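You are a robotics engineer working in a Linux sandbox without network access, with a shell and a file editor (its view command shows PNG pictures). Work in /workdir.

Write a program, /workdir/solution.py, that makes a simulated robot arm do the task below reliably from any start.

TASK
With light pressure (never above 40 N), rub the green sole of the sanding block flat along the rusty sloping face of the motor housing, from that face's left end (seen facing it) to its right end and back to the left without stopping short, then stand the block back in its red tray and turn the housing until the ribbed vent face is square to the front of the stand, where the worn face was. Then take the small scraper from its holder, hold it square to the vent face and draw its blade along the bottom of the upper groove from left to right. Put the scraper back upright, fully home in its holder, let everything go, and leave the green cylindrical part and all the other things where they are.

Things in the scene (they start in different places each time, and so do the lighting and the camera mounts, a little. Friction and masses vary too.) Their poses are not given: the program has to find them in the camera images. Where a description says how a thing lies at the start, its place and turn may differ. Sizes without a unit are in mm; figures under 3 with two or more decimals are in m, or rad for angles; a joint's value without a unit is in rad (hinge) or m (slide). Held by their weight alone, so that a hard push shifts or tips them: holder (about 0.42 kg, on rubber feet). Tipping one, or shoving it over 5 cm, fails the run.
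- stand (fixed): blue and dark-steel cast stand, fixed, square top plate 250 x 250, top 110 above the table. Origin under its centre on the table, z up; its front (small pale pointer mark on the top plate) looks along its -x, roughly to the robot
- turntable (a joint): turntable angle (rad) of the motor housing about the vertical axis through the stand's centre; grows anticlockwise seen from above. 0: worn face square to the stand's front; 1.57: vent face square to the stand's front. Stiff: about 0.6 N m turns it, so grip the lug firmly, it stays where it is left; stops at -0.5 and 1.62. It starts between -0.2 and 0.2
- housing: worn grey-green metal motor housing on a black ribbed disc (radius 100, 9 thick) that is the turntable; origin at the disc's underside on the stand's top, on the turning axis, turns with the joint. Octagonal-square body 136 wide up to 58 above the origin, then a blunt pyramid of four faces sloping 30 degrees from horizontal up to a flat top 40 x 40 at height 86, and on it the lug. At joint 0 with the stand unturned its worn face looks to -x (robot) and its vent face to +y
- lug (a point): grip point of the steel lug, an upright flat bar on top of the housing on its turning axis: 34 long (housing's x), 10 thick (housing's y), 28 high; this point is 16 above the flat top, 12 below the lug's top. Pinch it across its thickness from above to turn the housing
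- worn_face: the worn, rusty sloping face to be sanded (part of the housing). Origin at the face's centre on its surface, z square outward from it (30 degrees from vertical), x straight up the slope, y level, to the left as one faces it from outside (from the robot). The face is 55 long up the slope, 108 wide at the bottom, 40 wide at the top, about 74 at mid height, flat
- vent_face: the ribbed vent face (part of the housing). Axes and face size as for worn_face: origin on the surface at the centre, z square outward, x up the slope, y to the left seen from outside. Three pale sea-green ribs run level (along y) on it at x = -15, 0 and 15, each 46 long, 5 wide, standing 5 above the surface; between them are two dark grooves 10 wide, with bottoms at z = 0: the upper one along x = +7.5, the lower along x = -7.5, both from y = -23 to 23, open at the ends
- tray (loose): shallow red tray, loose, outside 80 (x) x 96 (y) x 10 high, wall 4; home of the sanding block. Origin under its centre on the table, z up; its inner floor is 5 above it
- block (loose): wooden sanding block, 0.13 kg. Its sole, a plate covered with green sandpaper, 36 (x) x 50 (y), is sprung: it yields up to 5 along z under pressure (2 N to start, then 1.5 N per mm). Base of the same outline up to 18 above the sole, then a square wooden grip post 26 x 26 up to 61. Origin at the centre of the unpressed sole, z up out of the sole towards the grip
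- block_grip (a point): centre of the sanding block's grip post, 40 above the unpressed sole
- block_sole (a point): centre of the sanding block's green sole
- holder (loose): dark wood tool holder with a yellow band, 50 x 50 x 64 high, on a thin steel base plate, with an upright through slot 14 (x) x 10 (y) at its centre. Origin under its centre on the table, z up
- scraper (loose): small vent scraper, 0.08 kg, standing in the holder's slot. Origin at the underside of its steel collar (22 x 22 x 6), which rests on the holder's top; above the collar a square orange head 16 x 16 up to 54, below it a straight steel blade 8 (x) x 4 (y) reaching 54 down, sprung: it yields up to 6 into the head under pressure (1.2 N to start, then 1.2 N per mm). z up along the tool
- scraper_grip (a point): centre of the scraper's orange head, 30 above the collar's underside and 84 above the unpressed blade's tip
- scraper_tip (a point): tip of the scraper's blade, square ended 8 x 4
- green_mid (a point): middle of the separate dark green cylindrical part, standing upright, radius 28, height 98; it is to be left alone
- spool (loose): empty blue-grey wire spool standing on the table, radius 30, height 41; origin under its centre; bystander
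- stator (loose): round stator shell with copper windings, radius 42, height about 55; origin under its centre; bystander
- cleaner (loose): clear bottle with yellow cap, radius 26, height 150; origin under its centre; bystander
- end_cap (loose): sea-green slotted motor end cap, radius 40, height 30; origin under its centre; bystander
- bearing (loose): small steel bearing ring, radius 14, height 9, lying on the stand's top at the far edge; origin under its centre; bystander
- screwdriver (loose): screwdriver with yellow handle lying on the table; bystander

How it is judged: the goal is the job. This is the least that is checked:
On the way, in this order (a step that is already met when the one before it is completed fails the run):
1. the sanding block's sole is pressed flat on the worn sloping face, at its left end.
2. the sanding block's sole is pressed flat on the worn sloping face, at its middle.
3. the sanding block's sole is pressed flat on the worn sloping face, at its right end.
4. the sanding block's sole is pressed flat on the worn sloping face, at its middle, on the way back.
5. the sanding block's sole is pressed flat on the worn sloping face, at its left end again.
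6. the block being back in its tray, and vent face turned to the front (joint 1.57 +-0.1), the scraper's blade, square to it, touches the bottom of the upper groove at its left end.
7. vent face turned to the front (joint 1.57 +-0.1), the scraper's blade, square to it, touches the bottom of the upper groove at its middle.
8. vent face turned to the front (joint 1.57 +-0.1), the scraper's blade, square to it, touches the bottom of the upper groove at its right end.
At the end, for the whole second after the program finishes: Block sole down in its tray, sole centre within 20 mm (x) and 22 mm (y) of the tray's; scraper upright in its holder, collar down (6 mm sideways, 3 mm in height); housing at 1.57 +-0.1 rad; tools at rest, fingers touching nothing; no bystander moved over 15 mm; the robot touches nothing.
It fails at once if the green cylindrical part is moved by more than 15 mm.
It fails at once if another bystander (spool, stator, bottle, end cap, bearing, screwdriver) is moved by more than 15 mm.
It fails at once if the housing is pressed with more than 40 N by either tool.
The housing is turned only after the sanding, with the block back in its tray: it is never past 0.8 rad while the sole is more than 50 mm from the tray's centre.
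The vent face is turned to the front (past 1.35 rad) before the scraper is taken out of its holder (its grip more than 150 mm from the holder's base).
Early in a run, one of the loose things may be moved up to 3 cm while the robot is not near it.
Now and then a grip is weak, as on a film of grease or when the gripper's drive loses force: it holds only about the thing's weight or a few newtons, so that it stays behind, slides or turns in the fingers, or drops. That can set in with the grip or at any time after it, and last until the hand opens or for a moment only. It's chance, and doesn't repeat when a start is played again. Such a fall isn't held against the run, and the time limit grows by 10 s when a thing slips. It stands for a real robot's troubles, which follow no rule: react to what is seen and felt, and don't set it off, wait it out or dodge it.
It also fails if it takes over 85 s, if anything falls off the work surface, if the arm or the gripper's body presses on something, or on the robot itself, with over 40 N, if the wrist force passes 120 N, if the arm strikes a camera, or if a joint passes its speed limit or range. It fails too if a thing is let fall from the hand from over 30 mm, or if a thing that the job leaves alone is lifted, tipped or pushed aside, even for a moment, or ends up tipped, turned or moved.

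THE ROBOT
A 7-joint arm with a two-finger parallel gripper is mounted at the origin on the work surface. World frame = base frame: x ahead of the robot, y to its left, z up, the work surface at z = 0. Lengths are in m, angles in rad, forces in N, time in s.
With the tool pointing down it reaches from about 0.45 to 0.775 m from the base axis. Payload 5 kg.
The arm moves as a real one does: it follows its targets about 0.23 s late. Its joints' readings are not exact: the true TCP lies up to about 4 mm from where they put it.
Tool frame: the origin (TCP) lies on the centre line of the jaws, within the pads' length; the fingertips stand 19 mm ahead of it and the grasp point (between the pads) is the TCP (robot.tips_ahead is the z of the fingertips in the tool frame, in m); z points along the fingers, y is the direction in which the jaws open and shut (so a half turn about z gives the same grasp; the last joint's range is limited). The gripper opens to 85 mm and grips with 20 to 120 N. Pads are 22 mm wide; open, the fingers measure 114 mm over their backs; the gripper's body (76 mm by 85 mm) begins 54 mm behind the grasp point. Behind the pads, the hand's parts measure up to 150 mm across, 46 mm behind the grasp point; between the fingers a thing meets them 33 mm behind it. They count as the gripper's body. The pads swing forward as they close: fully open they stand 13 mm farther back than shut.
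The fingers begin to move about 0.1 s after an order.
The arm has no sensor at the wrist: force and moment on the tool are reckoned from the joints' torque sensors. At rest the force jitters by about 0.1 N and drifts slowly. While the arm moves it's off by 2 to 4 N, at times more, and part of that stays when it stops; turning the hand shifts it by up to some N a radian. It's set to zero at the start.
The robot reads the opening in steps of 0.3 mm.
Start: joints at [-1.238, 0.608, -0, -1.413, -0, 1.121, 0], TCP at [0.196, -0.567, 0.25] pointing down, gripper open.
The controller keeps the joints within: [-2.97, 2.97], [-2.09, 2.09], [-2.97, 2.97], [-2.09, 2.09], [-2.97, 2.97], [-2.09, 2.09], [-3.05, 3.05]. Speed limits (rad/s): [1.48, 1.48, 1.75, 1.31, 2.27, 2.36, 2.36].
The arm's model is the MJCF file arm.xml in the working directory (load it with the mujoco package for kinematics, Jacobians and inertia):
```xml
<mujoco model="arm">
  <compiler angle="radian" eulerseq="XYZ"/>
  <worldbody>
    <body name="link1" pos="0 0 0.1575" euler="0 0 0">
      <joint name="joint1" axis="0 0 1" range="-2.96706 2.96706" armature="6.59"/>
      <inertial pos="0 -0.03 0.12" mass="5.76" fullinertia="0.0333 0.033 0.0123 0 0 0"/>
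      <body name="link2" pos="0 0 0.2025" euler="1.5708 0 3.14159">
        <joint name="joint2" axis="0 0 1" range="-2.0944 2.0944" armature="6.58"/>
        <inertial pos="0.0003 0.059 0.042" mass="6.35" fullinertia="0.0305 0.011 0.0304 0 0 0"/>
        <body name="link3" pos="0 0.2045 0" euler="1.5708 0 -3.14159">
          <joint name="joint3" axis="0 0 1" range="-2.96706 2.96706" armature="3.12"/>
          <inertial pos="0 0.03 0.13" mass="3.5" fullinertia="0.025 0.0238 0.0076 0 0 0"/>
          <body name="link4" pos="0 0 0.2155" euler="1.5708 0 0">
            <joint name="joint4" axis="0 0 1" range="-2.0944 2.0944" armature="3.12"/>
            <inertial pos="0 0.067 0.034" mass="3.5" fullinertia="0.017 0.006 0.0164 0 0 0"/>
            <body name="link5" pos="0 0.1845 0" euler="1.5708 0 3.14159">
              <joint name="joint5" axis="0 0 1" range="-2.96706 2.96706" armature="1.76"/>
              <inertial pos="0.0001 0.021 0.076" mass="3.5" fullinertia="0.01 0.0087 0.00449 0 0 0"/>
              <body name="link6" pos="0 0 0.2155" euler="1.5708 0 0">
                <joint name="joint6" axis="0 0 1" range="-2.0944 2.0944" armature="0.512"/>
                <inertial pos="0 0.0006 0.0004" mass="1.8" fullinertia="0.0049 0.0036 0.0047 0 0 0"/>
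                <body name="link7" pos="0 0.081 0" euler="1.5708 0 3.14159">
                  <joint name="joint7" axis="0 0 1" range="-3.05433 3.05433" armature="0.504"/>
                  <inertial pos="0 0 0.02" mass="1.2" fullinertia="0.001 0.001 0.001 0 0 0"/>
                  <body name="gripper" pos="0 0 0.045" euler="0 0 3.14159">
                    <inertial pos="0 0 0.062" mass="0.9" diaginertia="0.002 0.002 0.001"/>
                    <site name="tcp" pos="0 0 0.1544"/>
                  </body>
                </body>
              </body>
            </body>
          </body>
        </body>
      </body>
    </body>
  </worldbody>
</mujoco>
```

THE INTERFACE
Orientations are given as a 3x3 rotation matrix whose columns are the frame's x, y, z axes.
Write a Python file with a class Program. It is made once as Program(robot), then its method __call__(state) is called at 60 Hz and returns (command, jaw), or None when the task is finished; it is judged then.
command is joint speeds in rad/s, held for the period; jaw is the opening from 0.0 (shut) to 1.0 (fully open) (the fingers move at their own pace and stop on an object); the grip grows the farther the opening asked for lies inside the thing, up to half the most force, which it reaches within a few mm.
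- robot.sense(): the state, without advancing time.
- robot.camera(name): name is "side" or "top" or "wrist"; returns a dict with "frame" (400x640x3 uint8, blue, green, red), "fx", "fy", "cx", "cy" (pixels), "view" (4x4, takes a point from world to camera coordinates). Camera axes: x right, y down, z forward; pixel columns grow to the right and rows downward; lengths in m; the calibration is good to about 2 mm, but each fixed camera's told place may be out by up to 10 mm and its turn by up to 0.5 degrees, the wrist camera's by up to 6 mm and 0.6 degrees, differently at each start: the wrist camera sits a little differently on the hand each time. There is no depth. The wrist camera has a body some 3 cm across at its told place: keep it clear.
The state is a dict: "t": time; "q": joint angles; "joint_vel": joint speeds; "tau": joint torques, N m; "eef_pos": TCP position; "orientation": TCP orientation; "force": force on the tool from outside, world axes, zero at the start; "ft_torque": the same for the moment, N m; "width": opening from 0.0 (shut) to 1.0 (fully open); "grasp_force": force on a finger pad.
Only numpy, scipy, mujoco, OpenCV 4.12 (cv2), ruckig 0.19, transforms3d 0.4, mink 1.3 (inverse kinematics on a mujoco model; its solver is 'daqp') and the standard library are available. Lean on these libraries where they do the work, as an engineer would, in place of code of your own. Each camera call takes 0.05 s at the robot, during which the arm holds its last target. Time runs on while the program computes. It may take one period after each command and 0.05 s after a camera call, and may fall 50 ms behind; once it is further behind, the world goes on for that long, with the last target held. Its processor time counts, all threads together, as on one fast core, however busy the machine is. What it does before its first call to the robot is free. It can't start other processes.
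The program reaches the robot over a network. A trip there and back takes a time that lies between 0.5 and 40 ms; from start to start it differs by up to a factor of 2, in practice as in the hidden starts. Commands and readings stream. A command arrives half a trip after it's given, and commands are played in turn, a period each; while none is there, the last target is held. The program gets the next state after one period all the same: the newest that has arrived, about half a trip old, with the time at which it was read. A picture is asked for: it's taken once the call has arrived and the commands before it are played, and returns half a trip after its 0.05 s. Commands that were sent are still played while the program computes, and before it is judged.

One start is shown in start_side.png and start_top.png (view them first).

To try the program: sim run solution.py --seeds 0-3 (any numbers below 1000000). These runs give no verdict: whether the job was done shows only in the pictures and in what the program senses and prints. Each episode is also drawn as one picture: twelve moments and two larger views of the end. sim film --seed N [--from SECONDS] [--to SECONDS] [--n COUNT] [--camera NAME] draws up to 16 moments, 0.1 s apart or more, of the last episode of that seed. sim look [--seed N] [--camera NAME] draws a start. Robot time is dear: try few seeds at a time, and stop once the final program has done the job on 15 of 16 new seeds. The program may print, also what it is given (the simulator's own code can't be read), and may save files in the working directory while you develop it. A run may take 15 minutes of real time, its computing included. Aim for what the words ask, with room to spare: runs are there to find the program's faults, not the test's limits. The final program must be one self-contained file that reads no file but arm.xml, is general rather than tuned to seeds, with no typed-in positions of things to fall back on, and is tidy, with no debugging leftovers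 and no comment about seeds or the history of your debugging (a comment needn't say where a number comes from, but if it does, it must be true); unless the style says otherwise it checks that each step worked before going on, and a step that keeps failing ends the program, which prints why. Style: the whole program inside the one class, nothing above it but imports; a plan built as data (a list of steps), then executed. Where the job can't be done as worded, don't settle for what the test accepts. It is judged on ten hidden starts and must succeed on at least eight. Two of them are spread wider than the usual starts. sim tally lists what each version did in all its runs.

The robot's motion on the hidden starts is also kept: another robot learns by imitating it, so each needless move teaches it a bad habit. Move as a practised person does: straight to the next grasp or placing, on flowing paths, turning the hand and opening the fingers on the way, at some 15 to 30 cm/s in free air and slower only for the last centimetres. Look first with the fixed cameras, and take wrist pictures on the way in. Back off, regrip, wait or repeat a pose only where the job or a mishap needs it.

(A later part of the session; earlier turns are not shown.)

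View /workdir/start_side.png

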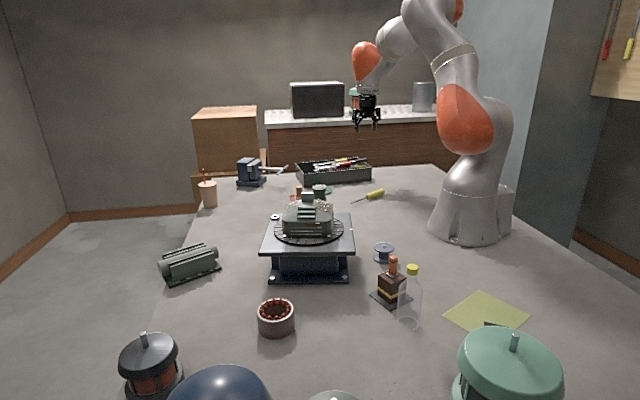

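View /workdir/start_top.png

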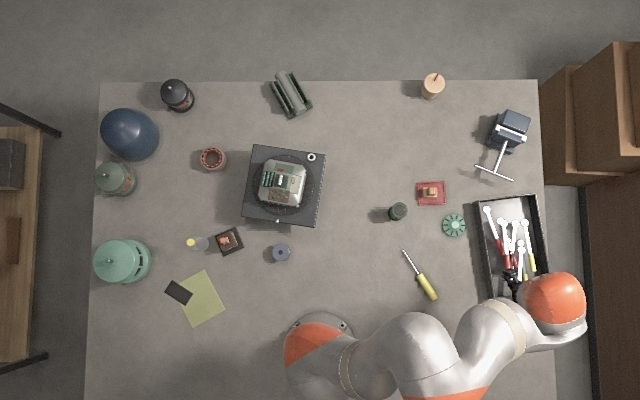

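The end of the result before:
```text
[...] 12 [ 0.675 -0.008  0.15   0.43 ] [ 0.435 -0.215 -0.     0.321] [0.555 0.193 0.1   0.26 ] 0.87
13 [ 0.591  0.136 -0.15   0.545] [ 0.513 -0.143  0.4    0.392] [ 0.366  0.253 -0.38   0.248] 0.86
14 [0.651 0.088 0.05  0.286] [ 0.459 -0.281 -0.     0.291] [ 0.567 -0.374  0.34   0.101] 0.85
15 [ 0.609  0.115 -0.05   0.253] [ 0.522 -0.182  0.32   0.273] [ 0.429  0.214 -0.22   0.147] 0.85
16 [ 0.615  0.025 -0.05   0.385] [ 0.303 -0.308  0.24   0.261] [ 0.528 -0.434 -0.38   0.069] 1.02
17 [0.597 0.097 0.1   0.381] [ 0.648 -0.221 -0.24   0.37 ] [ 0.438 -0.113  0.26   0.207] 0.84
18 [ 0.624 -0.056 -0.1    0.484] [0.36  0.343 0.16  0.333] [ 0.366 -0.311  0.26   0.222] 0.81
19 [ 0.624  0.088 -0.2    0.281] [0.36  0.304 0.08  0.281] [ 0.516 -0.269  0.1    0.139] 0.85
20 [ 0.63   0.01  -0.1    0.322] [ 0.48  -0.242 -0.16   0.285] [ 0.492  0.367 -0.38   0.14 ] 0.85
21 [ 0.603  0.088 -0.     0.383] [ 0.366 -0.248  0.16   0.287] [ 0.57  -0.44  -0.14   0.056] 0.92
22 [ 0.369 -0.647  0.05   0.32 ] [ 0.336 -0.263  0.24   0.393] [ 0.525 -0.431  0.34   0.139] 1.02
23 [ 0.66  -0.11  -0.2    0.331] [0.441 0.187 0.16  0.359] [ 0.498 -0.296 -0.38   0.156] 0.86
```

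```bash
cd /workdir; cat > dev/exp1.py <<'E'
import sys; sys.path.insert(0,'/workdir/dev')
E
cat dev/base.py > dev/exp1.py; cat >> dev/exp1.py <<'E'
class Program(Base):
    def run(s):
        o=s.coarse(s.snap('top','top')); s.snap('start'); s.o=o; print(o)
        yield
        def hand(x,y,z,yaw,pitch): return [x,y,z,-np.sin(yaw)*pitch,np.cos(yaw)*pitch,yaw]
        yield from s.go(s.lead+[0,0,.07,0,0,0])
        x,y,a,_=o['tray']
        yield from s.go(hand(x,y,0.32,a,0.26))
        yield from s.go(hand(x,y,0.2,a,0.26)); s.snap('tray_m')
        yield from s.go(hand(x,y,0.15,a,0.26)); yield from s.wait(.8); s.snap('tray')
        s.jaw=0.6; yield from s.wait(.5); s.snap('tray')
        yield from s.go(hand(x,y,0.32,a,0.26))
        x,y,a,_=o['stand']; s.jaw=0
        yield from s.go(hand(x-.09,y,0.32,a,-0.26)); s.snap('house_m')
        yield from s.go(hand(x-.07,y,0.26,a,-0.26));  yield from s.wait(.8); s.snap('house')
        yield from s.go(hand(x-.07,y,0.24,a,-0.26),0.015);  yield from s.wait(.6)
        yield from s.go(hand(x-.07,y+.03,0.24,a,-0.26),0.04); yield from s.go(hand(x-.07,y-.03,0.24,a,-0.26),0.04);  yield from s.wait(.6)
        s.jaw=.5
        yield from s.go(hand(x-.03,y,0.29,a,0)); yield from s.go(hand(x,y,0.28,a,0)); yield from s.wait(.8); s.snap('house')
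        yield from s.go(hand(x,y,0.28,a+1.57,0)); yield from s.wait(.8); s.snap('house')
        yield from s.go(hand(x-.0,y+.07,0.3,a-1.57,-.26)); yield from s.wait(.8); s.snap('house')
        x,y,a,_=o['holder']; a+=1.57*np.sign(y)
        yield from s.go(hand(x,y,0.32,a,0.26))
        yield from s.go(hand(x,y,0.19,a,0.26)); yield from s.wait(.8); s.snap('holder')
E
sim run dev/exp1.py --seeds 0,3; cat > dev/m2.py <<'E'
import pickle,cv2,numpy as np,sys
log,P=pickle.load(open(f'data/e{int(sys.argv[1]):02d}.pkl','rb'))
T=[p['frame'] for p in P[2:]]
while len(T)%3:T.append(T[0]*0)
cv2.imwrite('pics/a.png',np.vstack([np.hstack(T[i:i+3]) for i in range(0,len(T),3)]))
E
python dev/m2.py 0; python -c "import matplotlib"
```

View /workdir/pics/a.png

```text
seed 0: ran (24.62 s, 0.17 s of it while the program computed)
  peaks (forces smoothed over 0.04 s; joint_speed as a share of its limit): {'wrist_N': 2.55, 'joint_speed': 0.78}
  printed:
    {'stand': array([ 0.633     , -0.083     , -0.2       ,  0.42521191]), 'tray': array([ 5.55000000e-01,  2.08000000e-01, -4.44089210e-16,  3.19570899e-01]), 'holder': array([ 0.474    , -0.281    ,  0.34     ,  0.1849131])}
seed 3: ran (22.51 s, 0.2 s of it while the program computed)
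  peaks (forces smoothed over 0.04 s; joint_speed as a share of its limit): {'wrist_N': 2.57, 'joint_speed': 0.75}
  printed:
    {'stand': array([ 0.561     , -0.092     ,  0.05      ,  0.49178278]), 'tray': array([ 0.36      , -0.338     ,  0.24      ,  0.35626954]), 'holder': array([ 0.486     , -0.371     , -0.06      ,  0.16270868])}
seed 0 drawn, picture: /workdir/pics/film_26_0.png
seed 3 drawn, picture: /workdir/pics/film_26_3.png
2 run
Traceback (most recent call last):
  File "<string>", line 1, in <module>
    import matplotlib
ModuleNotFoundError: No module named 'matplotlib'
```

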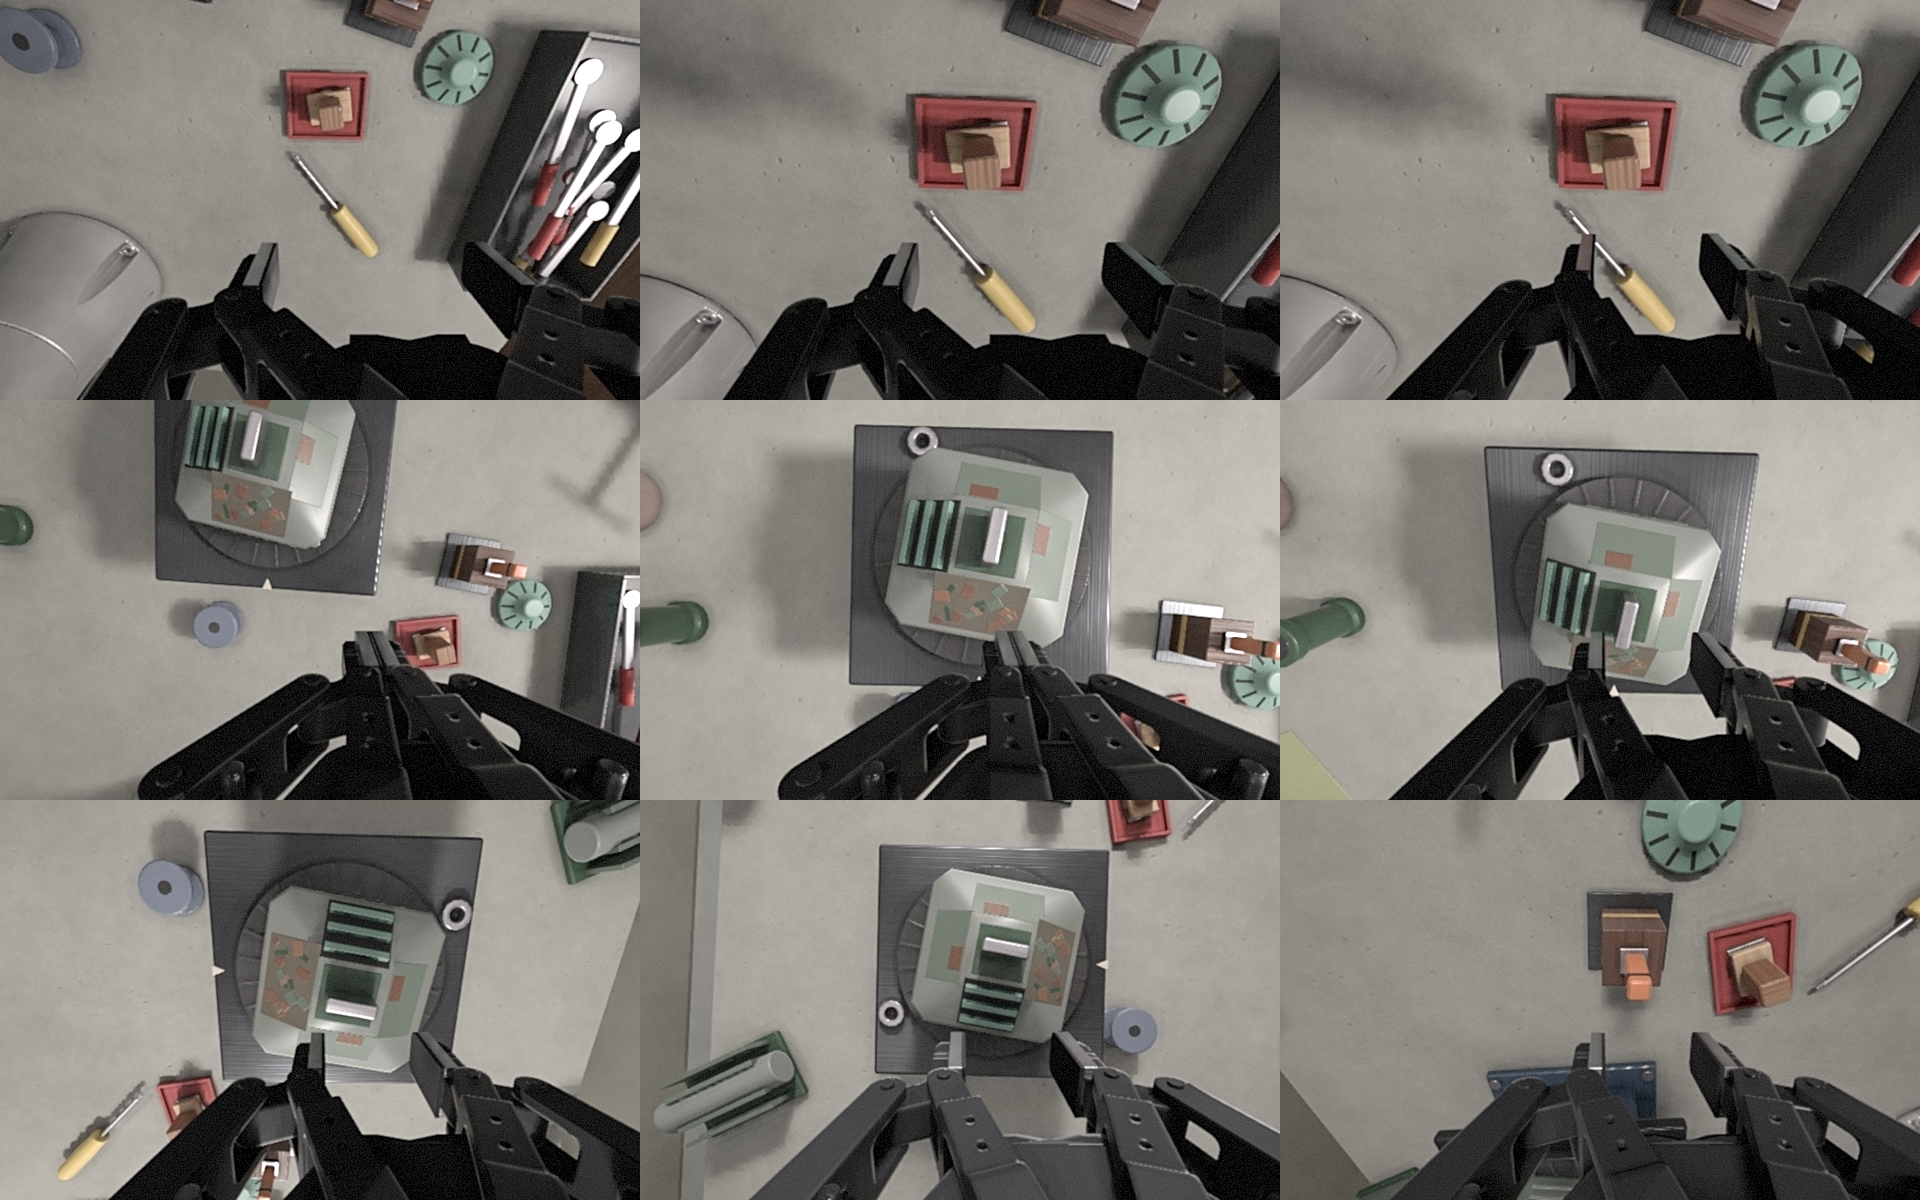

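```bash
cd /workdir; cat > dev/plot.py <<'E'
import cv2,numpy as np
def plot(t,rows,fn,W=1800,H=230):
    ims=[]
    for name,Y in rows:
        Y=np.asarray(Y,float).reshape(len(t),-1); im=np.full((H,W,3),255,np.uint8)
        lo,hi=np.nanmin(Y),np.nanmax(Y)+1e-9
        X=(t-t[0])/(t[-1]-t[0])*(W-60)+55
        st=1 if t[-1]-t[0]<40 else 2
        for k in range(int(t[0])+1,int(t[-1])+1,st):
            x=int((k-t[0])/(t[-1]-t[0])*(W-60)+55); cv2.line(im,(x,0),(x,H),(225,225,225)); cv2.putText(im,str(k),(x,H-3),0,.35,(0,0,0))
        for v in np.linspace(lo,hi,5):
            y=int(H-15-(v-lo)/(hi-lo)*(H-30)); cv2.line(im,(55,y),(W,y),(225,225,225)); cv2.putText(im,f'{v:.3g}',(0,y+3),0,.4,(0,0,0))
        for j in range(Y.shape[1]):
            cv2.polylines(im,[np.c_[X,H-15-(Y[:,j]-lo)/(hi-lo)*(H-30)].astype(np.int32)],False,[(0,0,220),(0,160,0),(220,0,0),(0,0,0),(200,0,200),(0,160,200),(200,160,0)][j],1,cv2.LINE_AA)
        cv2.putText(im,name,(70,14),0,.5,(0,0,0)); ims.append(im)
    cv2.imwrite(fn,np.vstack(ims))
E
cat > dev/t2.py <<'E'
import sys; sys.path.insert(0,'dev')
from base import *; from plot import plot
np.set_printoptions(precision=4,suppress=True)
log,P=pickle.load(open('data/e00.pkl','rb'))
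G=lambda k:np.array([l[k] for l in log]); t=G('t')
plot(t,[('F',G('force')),('M',G('ft_torque')),('v',np.gradient(G('eef_pos'),axis=0)*60),('perr',G('p')[:,:3]-G('eef_pos')),('qv',G('joint_vel')),('w',np.c_[G('width'),G('jaw')])],'pics/b.png')
for p in P[1:]:
    def m(st):
        T=np.eye(4);T[:3,:3]=st['orientation'];T[:3,3]=st['eef_pos'];return (np.linalg.inv(T)@np.linalg.inv(p['view']))
    print(p['tag'],p['st']['t'],p['after']['t'],m(p['st'])[:3,3],m(p['after'])[:3,3],p['st']['width'],p['st']['grasp_force'])
print(np.round(np.linalg.inv(np.r_[np.c_[P[1]['st']['orientation'],P[1]['st']['eef_pos']],[[0,0,0,1]]])@np.linalg.inv(P[1]['view']),5).tolist())
print((G('qt')-G('q'))[-1])
Z=lambda i,x,y,w,h,f:cv2.resize(P[i]['frame'][y:y+h,x:x+w],None,fx=f,fy=f,interpolation=cv2.INTER_CUBIC)
cv2.imwrite('pics/a.png',np.vstack([np.hstack([Z(4,260,80,150,125,6),Z(10,280,85,150,125,6)]),np.hstack([Z(6,230,30,225,225,4),Z(8,230,70,225,225,4)])]))
E
python dev/t2.py
```

View /workdir/pics/a.png

View /workdir/pics/b.png

```text
start 0.0 0.3083 [ 0.0693 -0.0216 -0.1237] [ 0.0693 -0.0216 -0.1237] 1.0014754098360654 0.0
tray_m 2.2583 2.3167 [ 0.0699 -0.0219 -0.122 ] [ 0.0656 -0.0204 -0.1343] 1.0014754098360654 0.0
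tray 3.3167 3.375 [ 0.0693 -0.0216 -0.1237] [ 0.0692 -0.0216 -0.1238] 1.0014754098360654 0.0
tray 3.875 3.9333 [ 0.0693 -0.0216 -0.1237] [ 0.0693 -0.0216 -0.1237] 0.6015573770491802 0.0
house_m 5.7 5.7667 [ 0.0699 -0.0233 -0.1239] [ 0.0652 -0.0098 -0.1224] 0.0 0.0
house 6.8333 6.8917 [ 0.0693 -0.0216 -0.1237] [ 0.0693 -0.0216 -0.1238] 0.0 0.0
house 12.9417 13.0 [ 0.0693 -0.0216 -0.1237] [ 0.0692 -0.0216 -0.1237] 0.5007377049180327 0.0
house 15.0167 15.0833 [ 0.0693 -0.0216 -0.1237] [ 0.0693 -0.0216 -0.1237] 0.5007377049180327 0.0
house 18.3167 18.375 [ 0.0693 -0.0216 -0.1237] [ 0.0693 -0.0216 -0.1237] 0.5007377049180327 0.0
holder 21.1417 21.2083 [ 0.0693 -0.0216 -0.1237] [ 0.0692 -0.0216 -0.1238] 0.5007377049180327 0.0
[[0.00017, -0.9629, -0.26986, 0.06927], [1.0, 0.00033, -0.00053, -0.02158], [0.0006, -0.26986, 0.9629, -0.12372], [0.0, 0.0, 0.0, 1.0]]
[ 0.      0.0003 -0.     -0.0002  0.0001 -0.0005 -0.0001]
```

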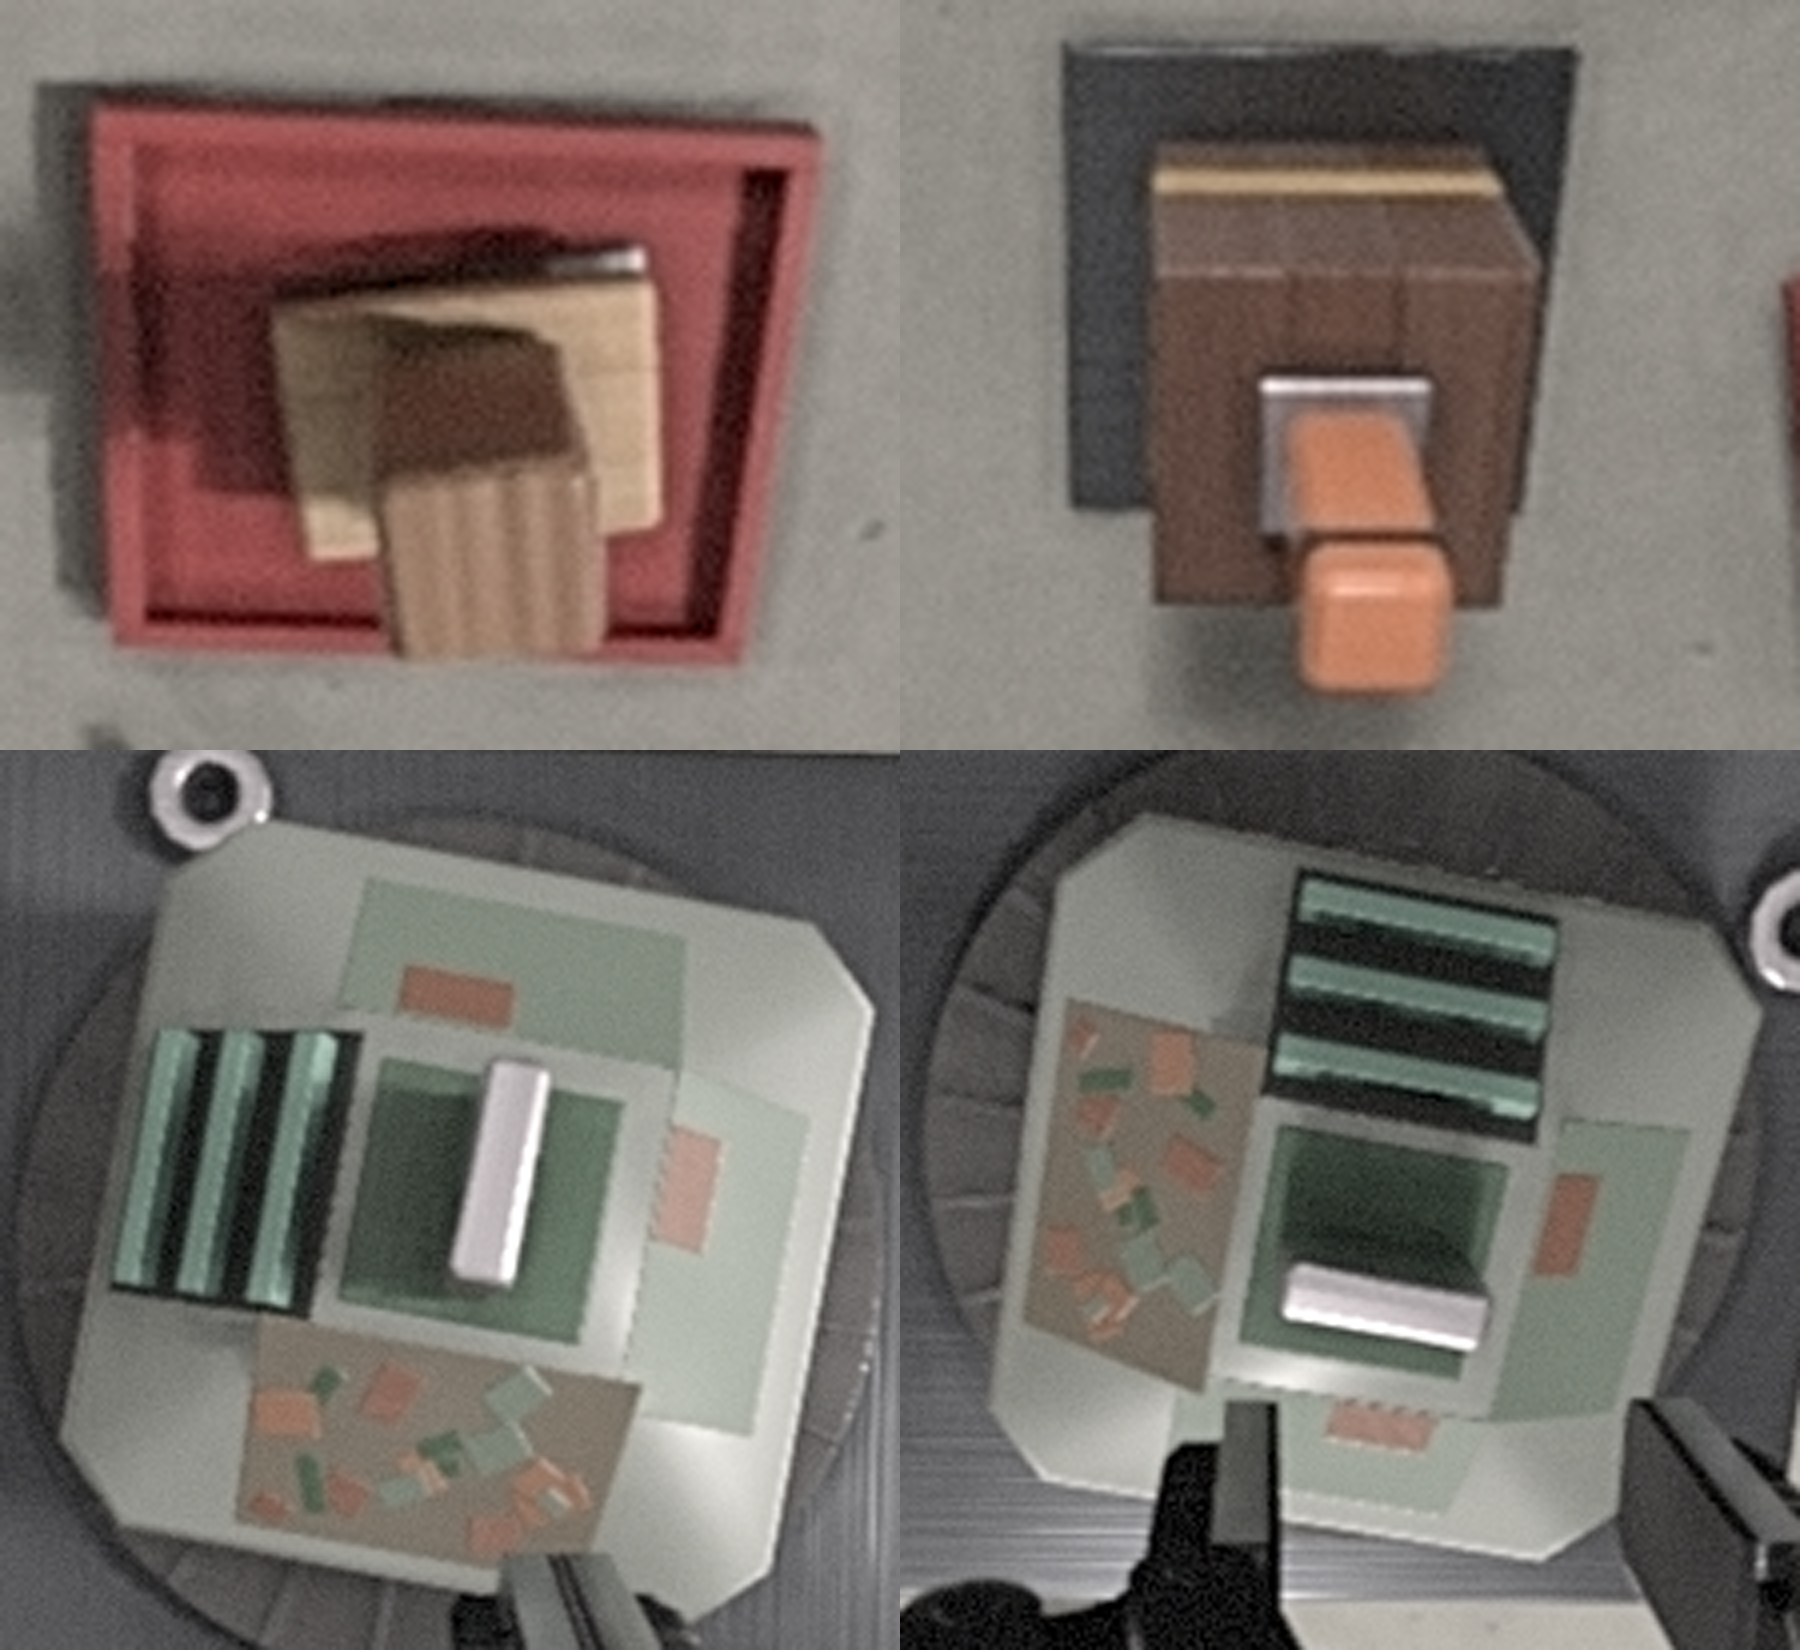

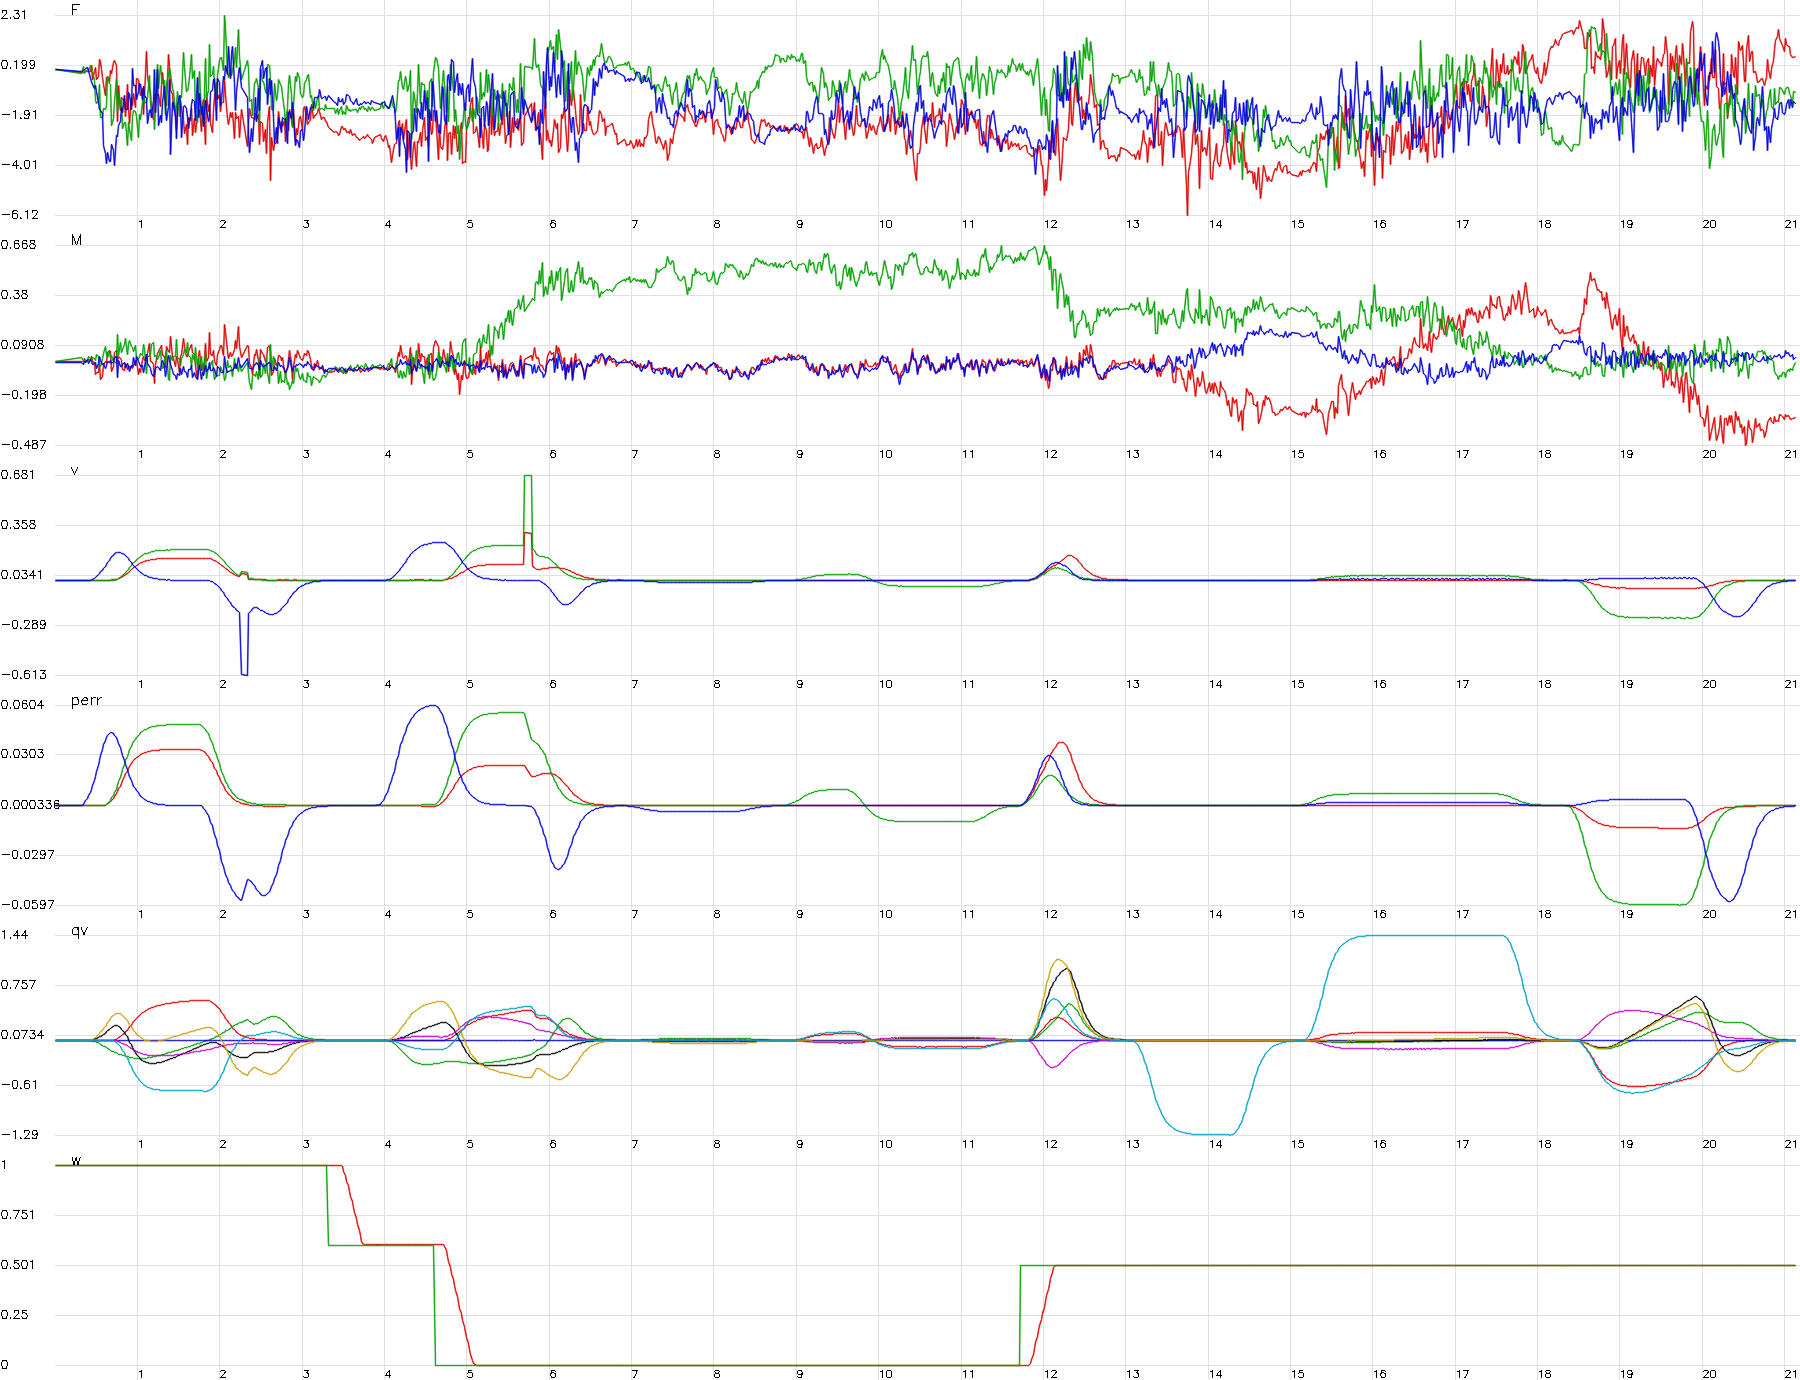

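```bash
cd /workdir; cat > dev/m.py <<'E'
import pickle,cv2,numpy as np
D=[pickle.load(open(f'data/p{k:02d}.pkl','rb')) for k in range(24)]
g=lambda f:(255*(f/255.)**0.6).astype(np.uint8)
T=[cv2.resize(g(d['wrist']['frame'][215:335,200:560]),None,fx=1.7,fy=1.7,interpolation=cv2.INTER_CUBIC) for d in D]
cv2.imwrite('pics/a.png',np.vstack([np.hstack(T[i:i+3]) for i in range(0,24,3)]))
log,P=pickle.load(open('data/e00.pkl','rb'))
log,Q=pickle.load(open('data/e01.pkl','rb'))
Z=lambda p,x,y,w,h,f:cv2.resize(g(p['frame'][y:y+h,x:x+w]),None,fx=f,fy=f,interpolation=cv2.INTER_CUBIC)
cv2.imwrite('pics/b.png',np.vstack([Z(p,220,220,320,80,6) for p in (Q[1],Q[3],P[9],P[6])]))
E
python dev/m.py
```

View /workdir/pics/a.png

View /workdir/pics/b.png

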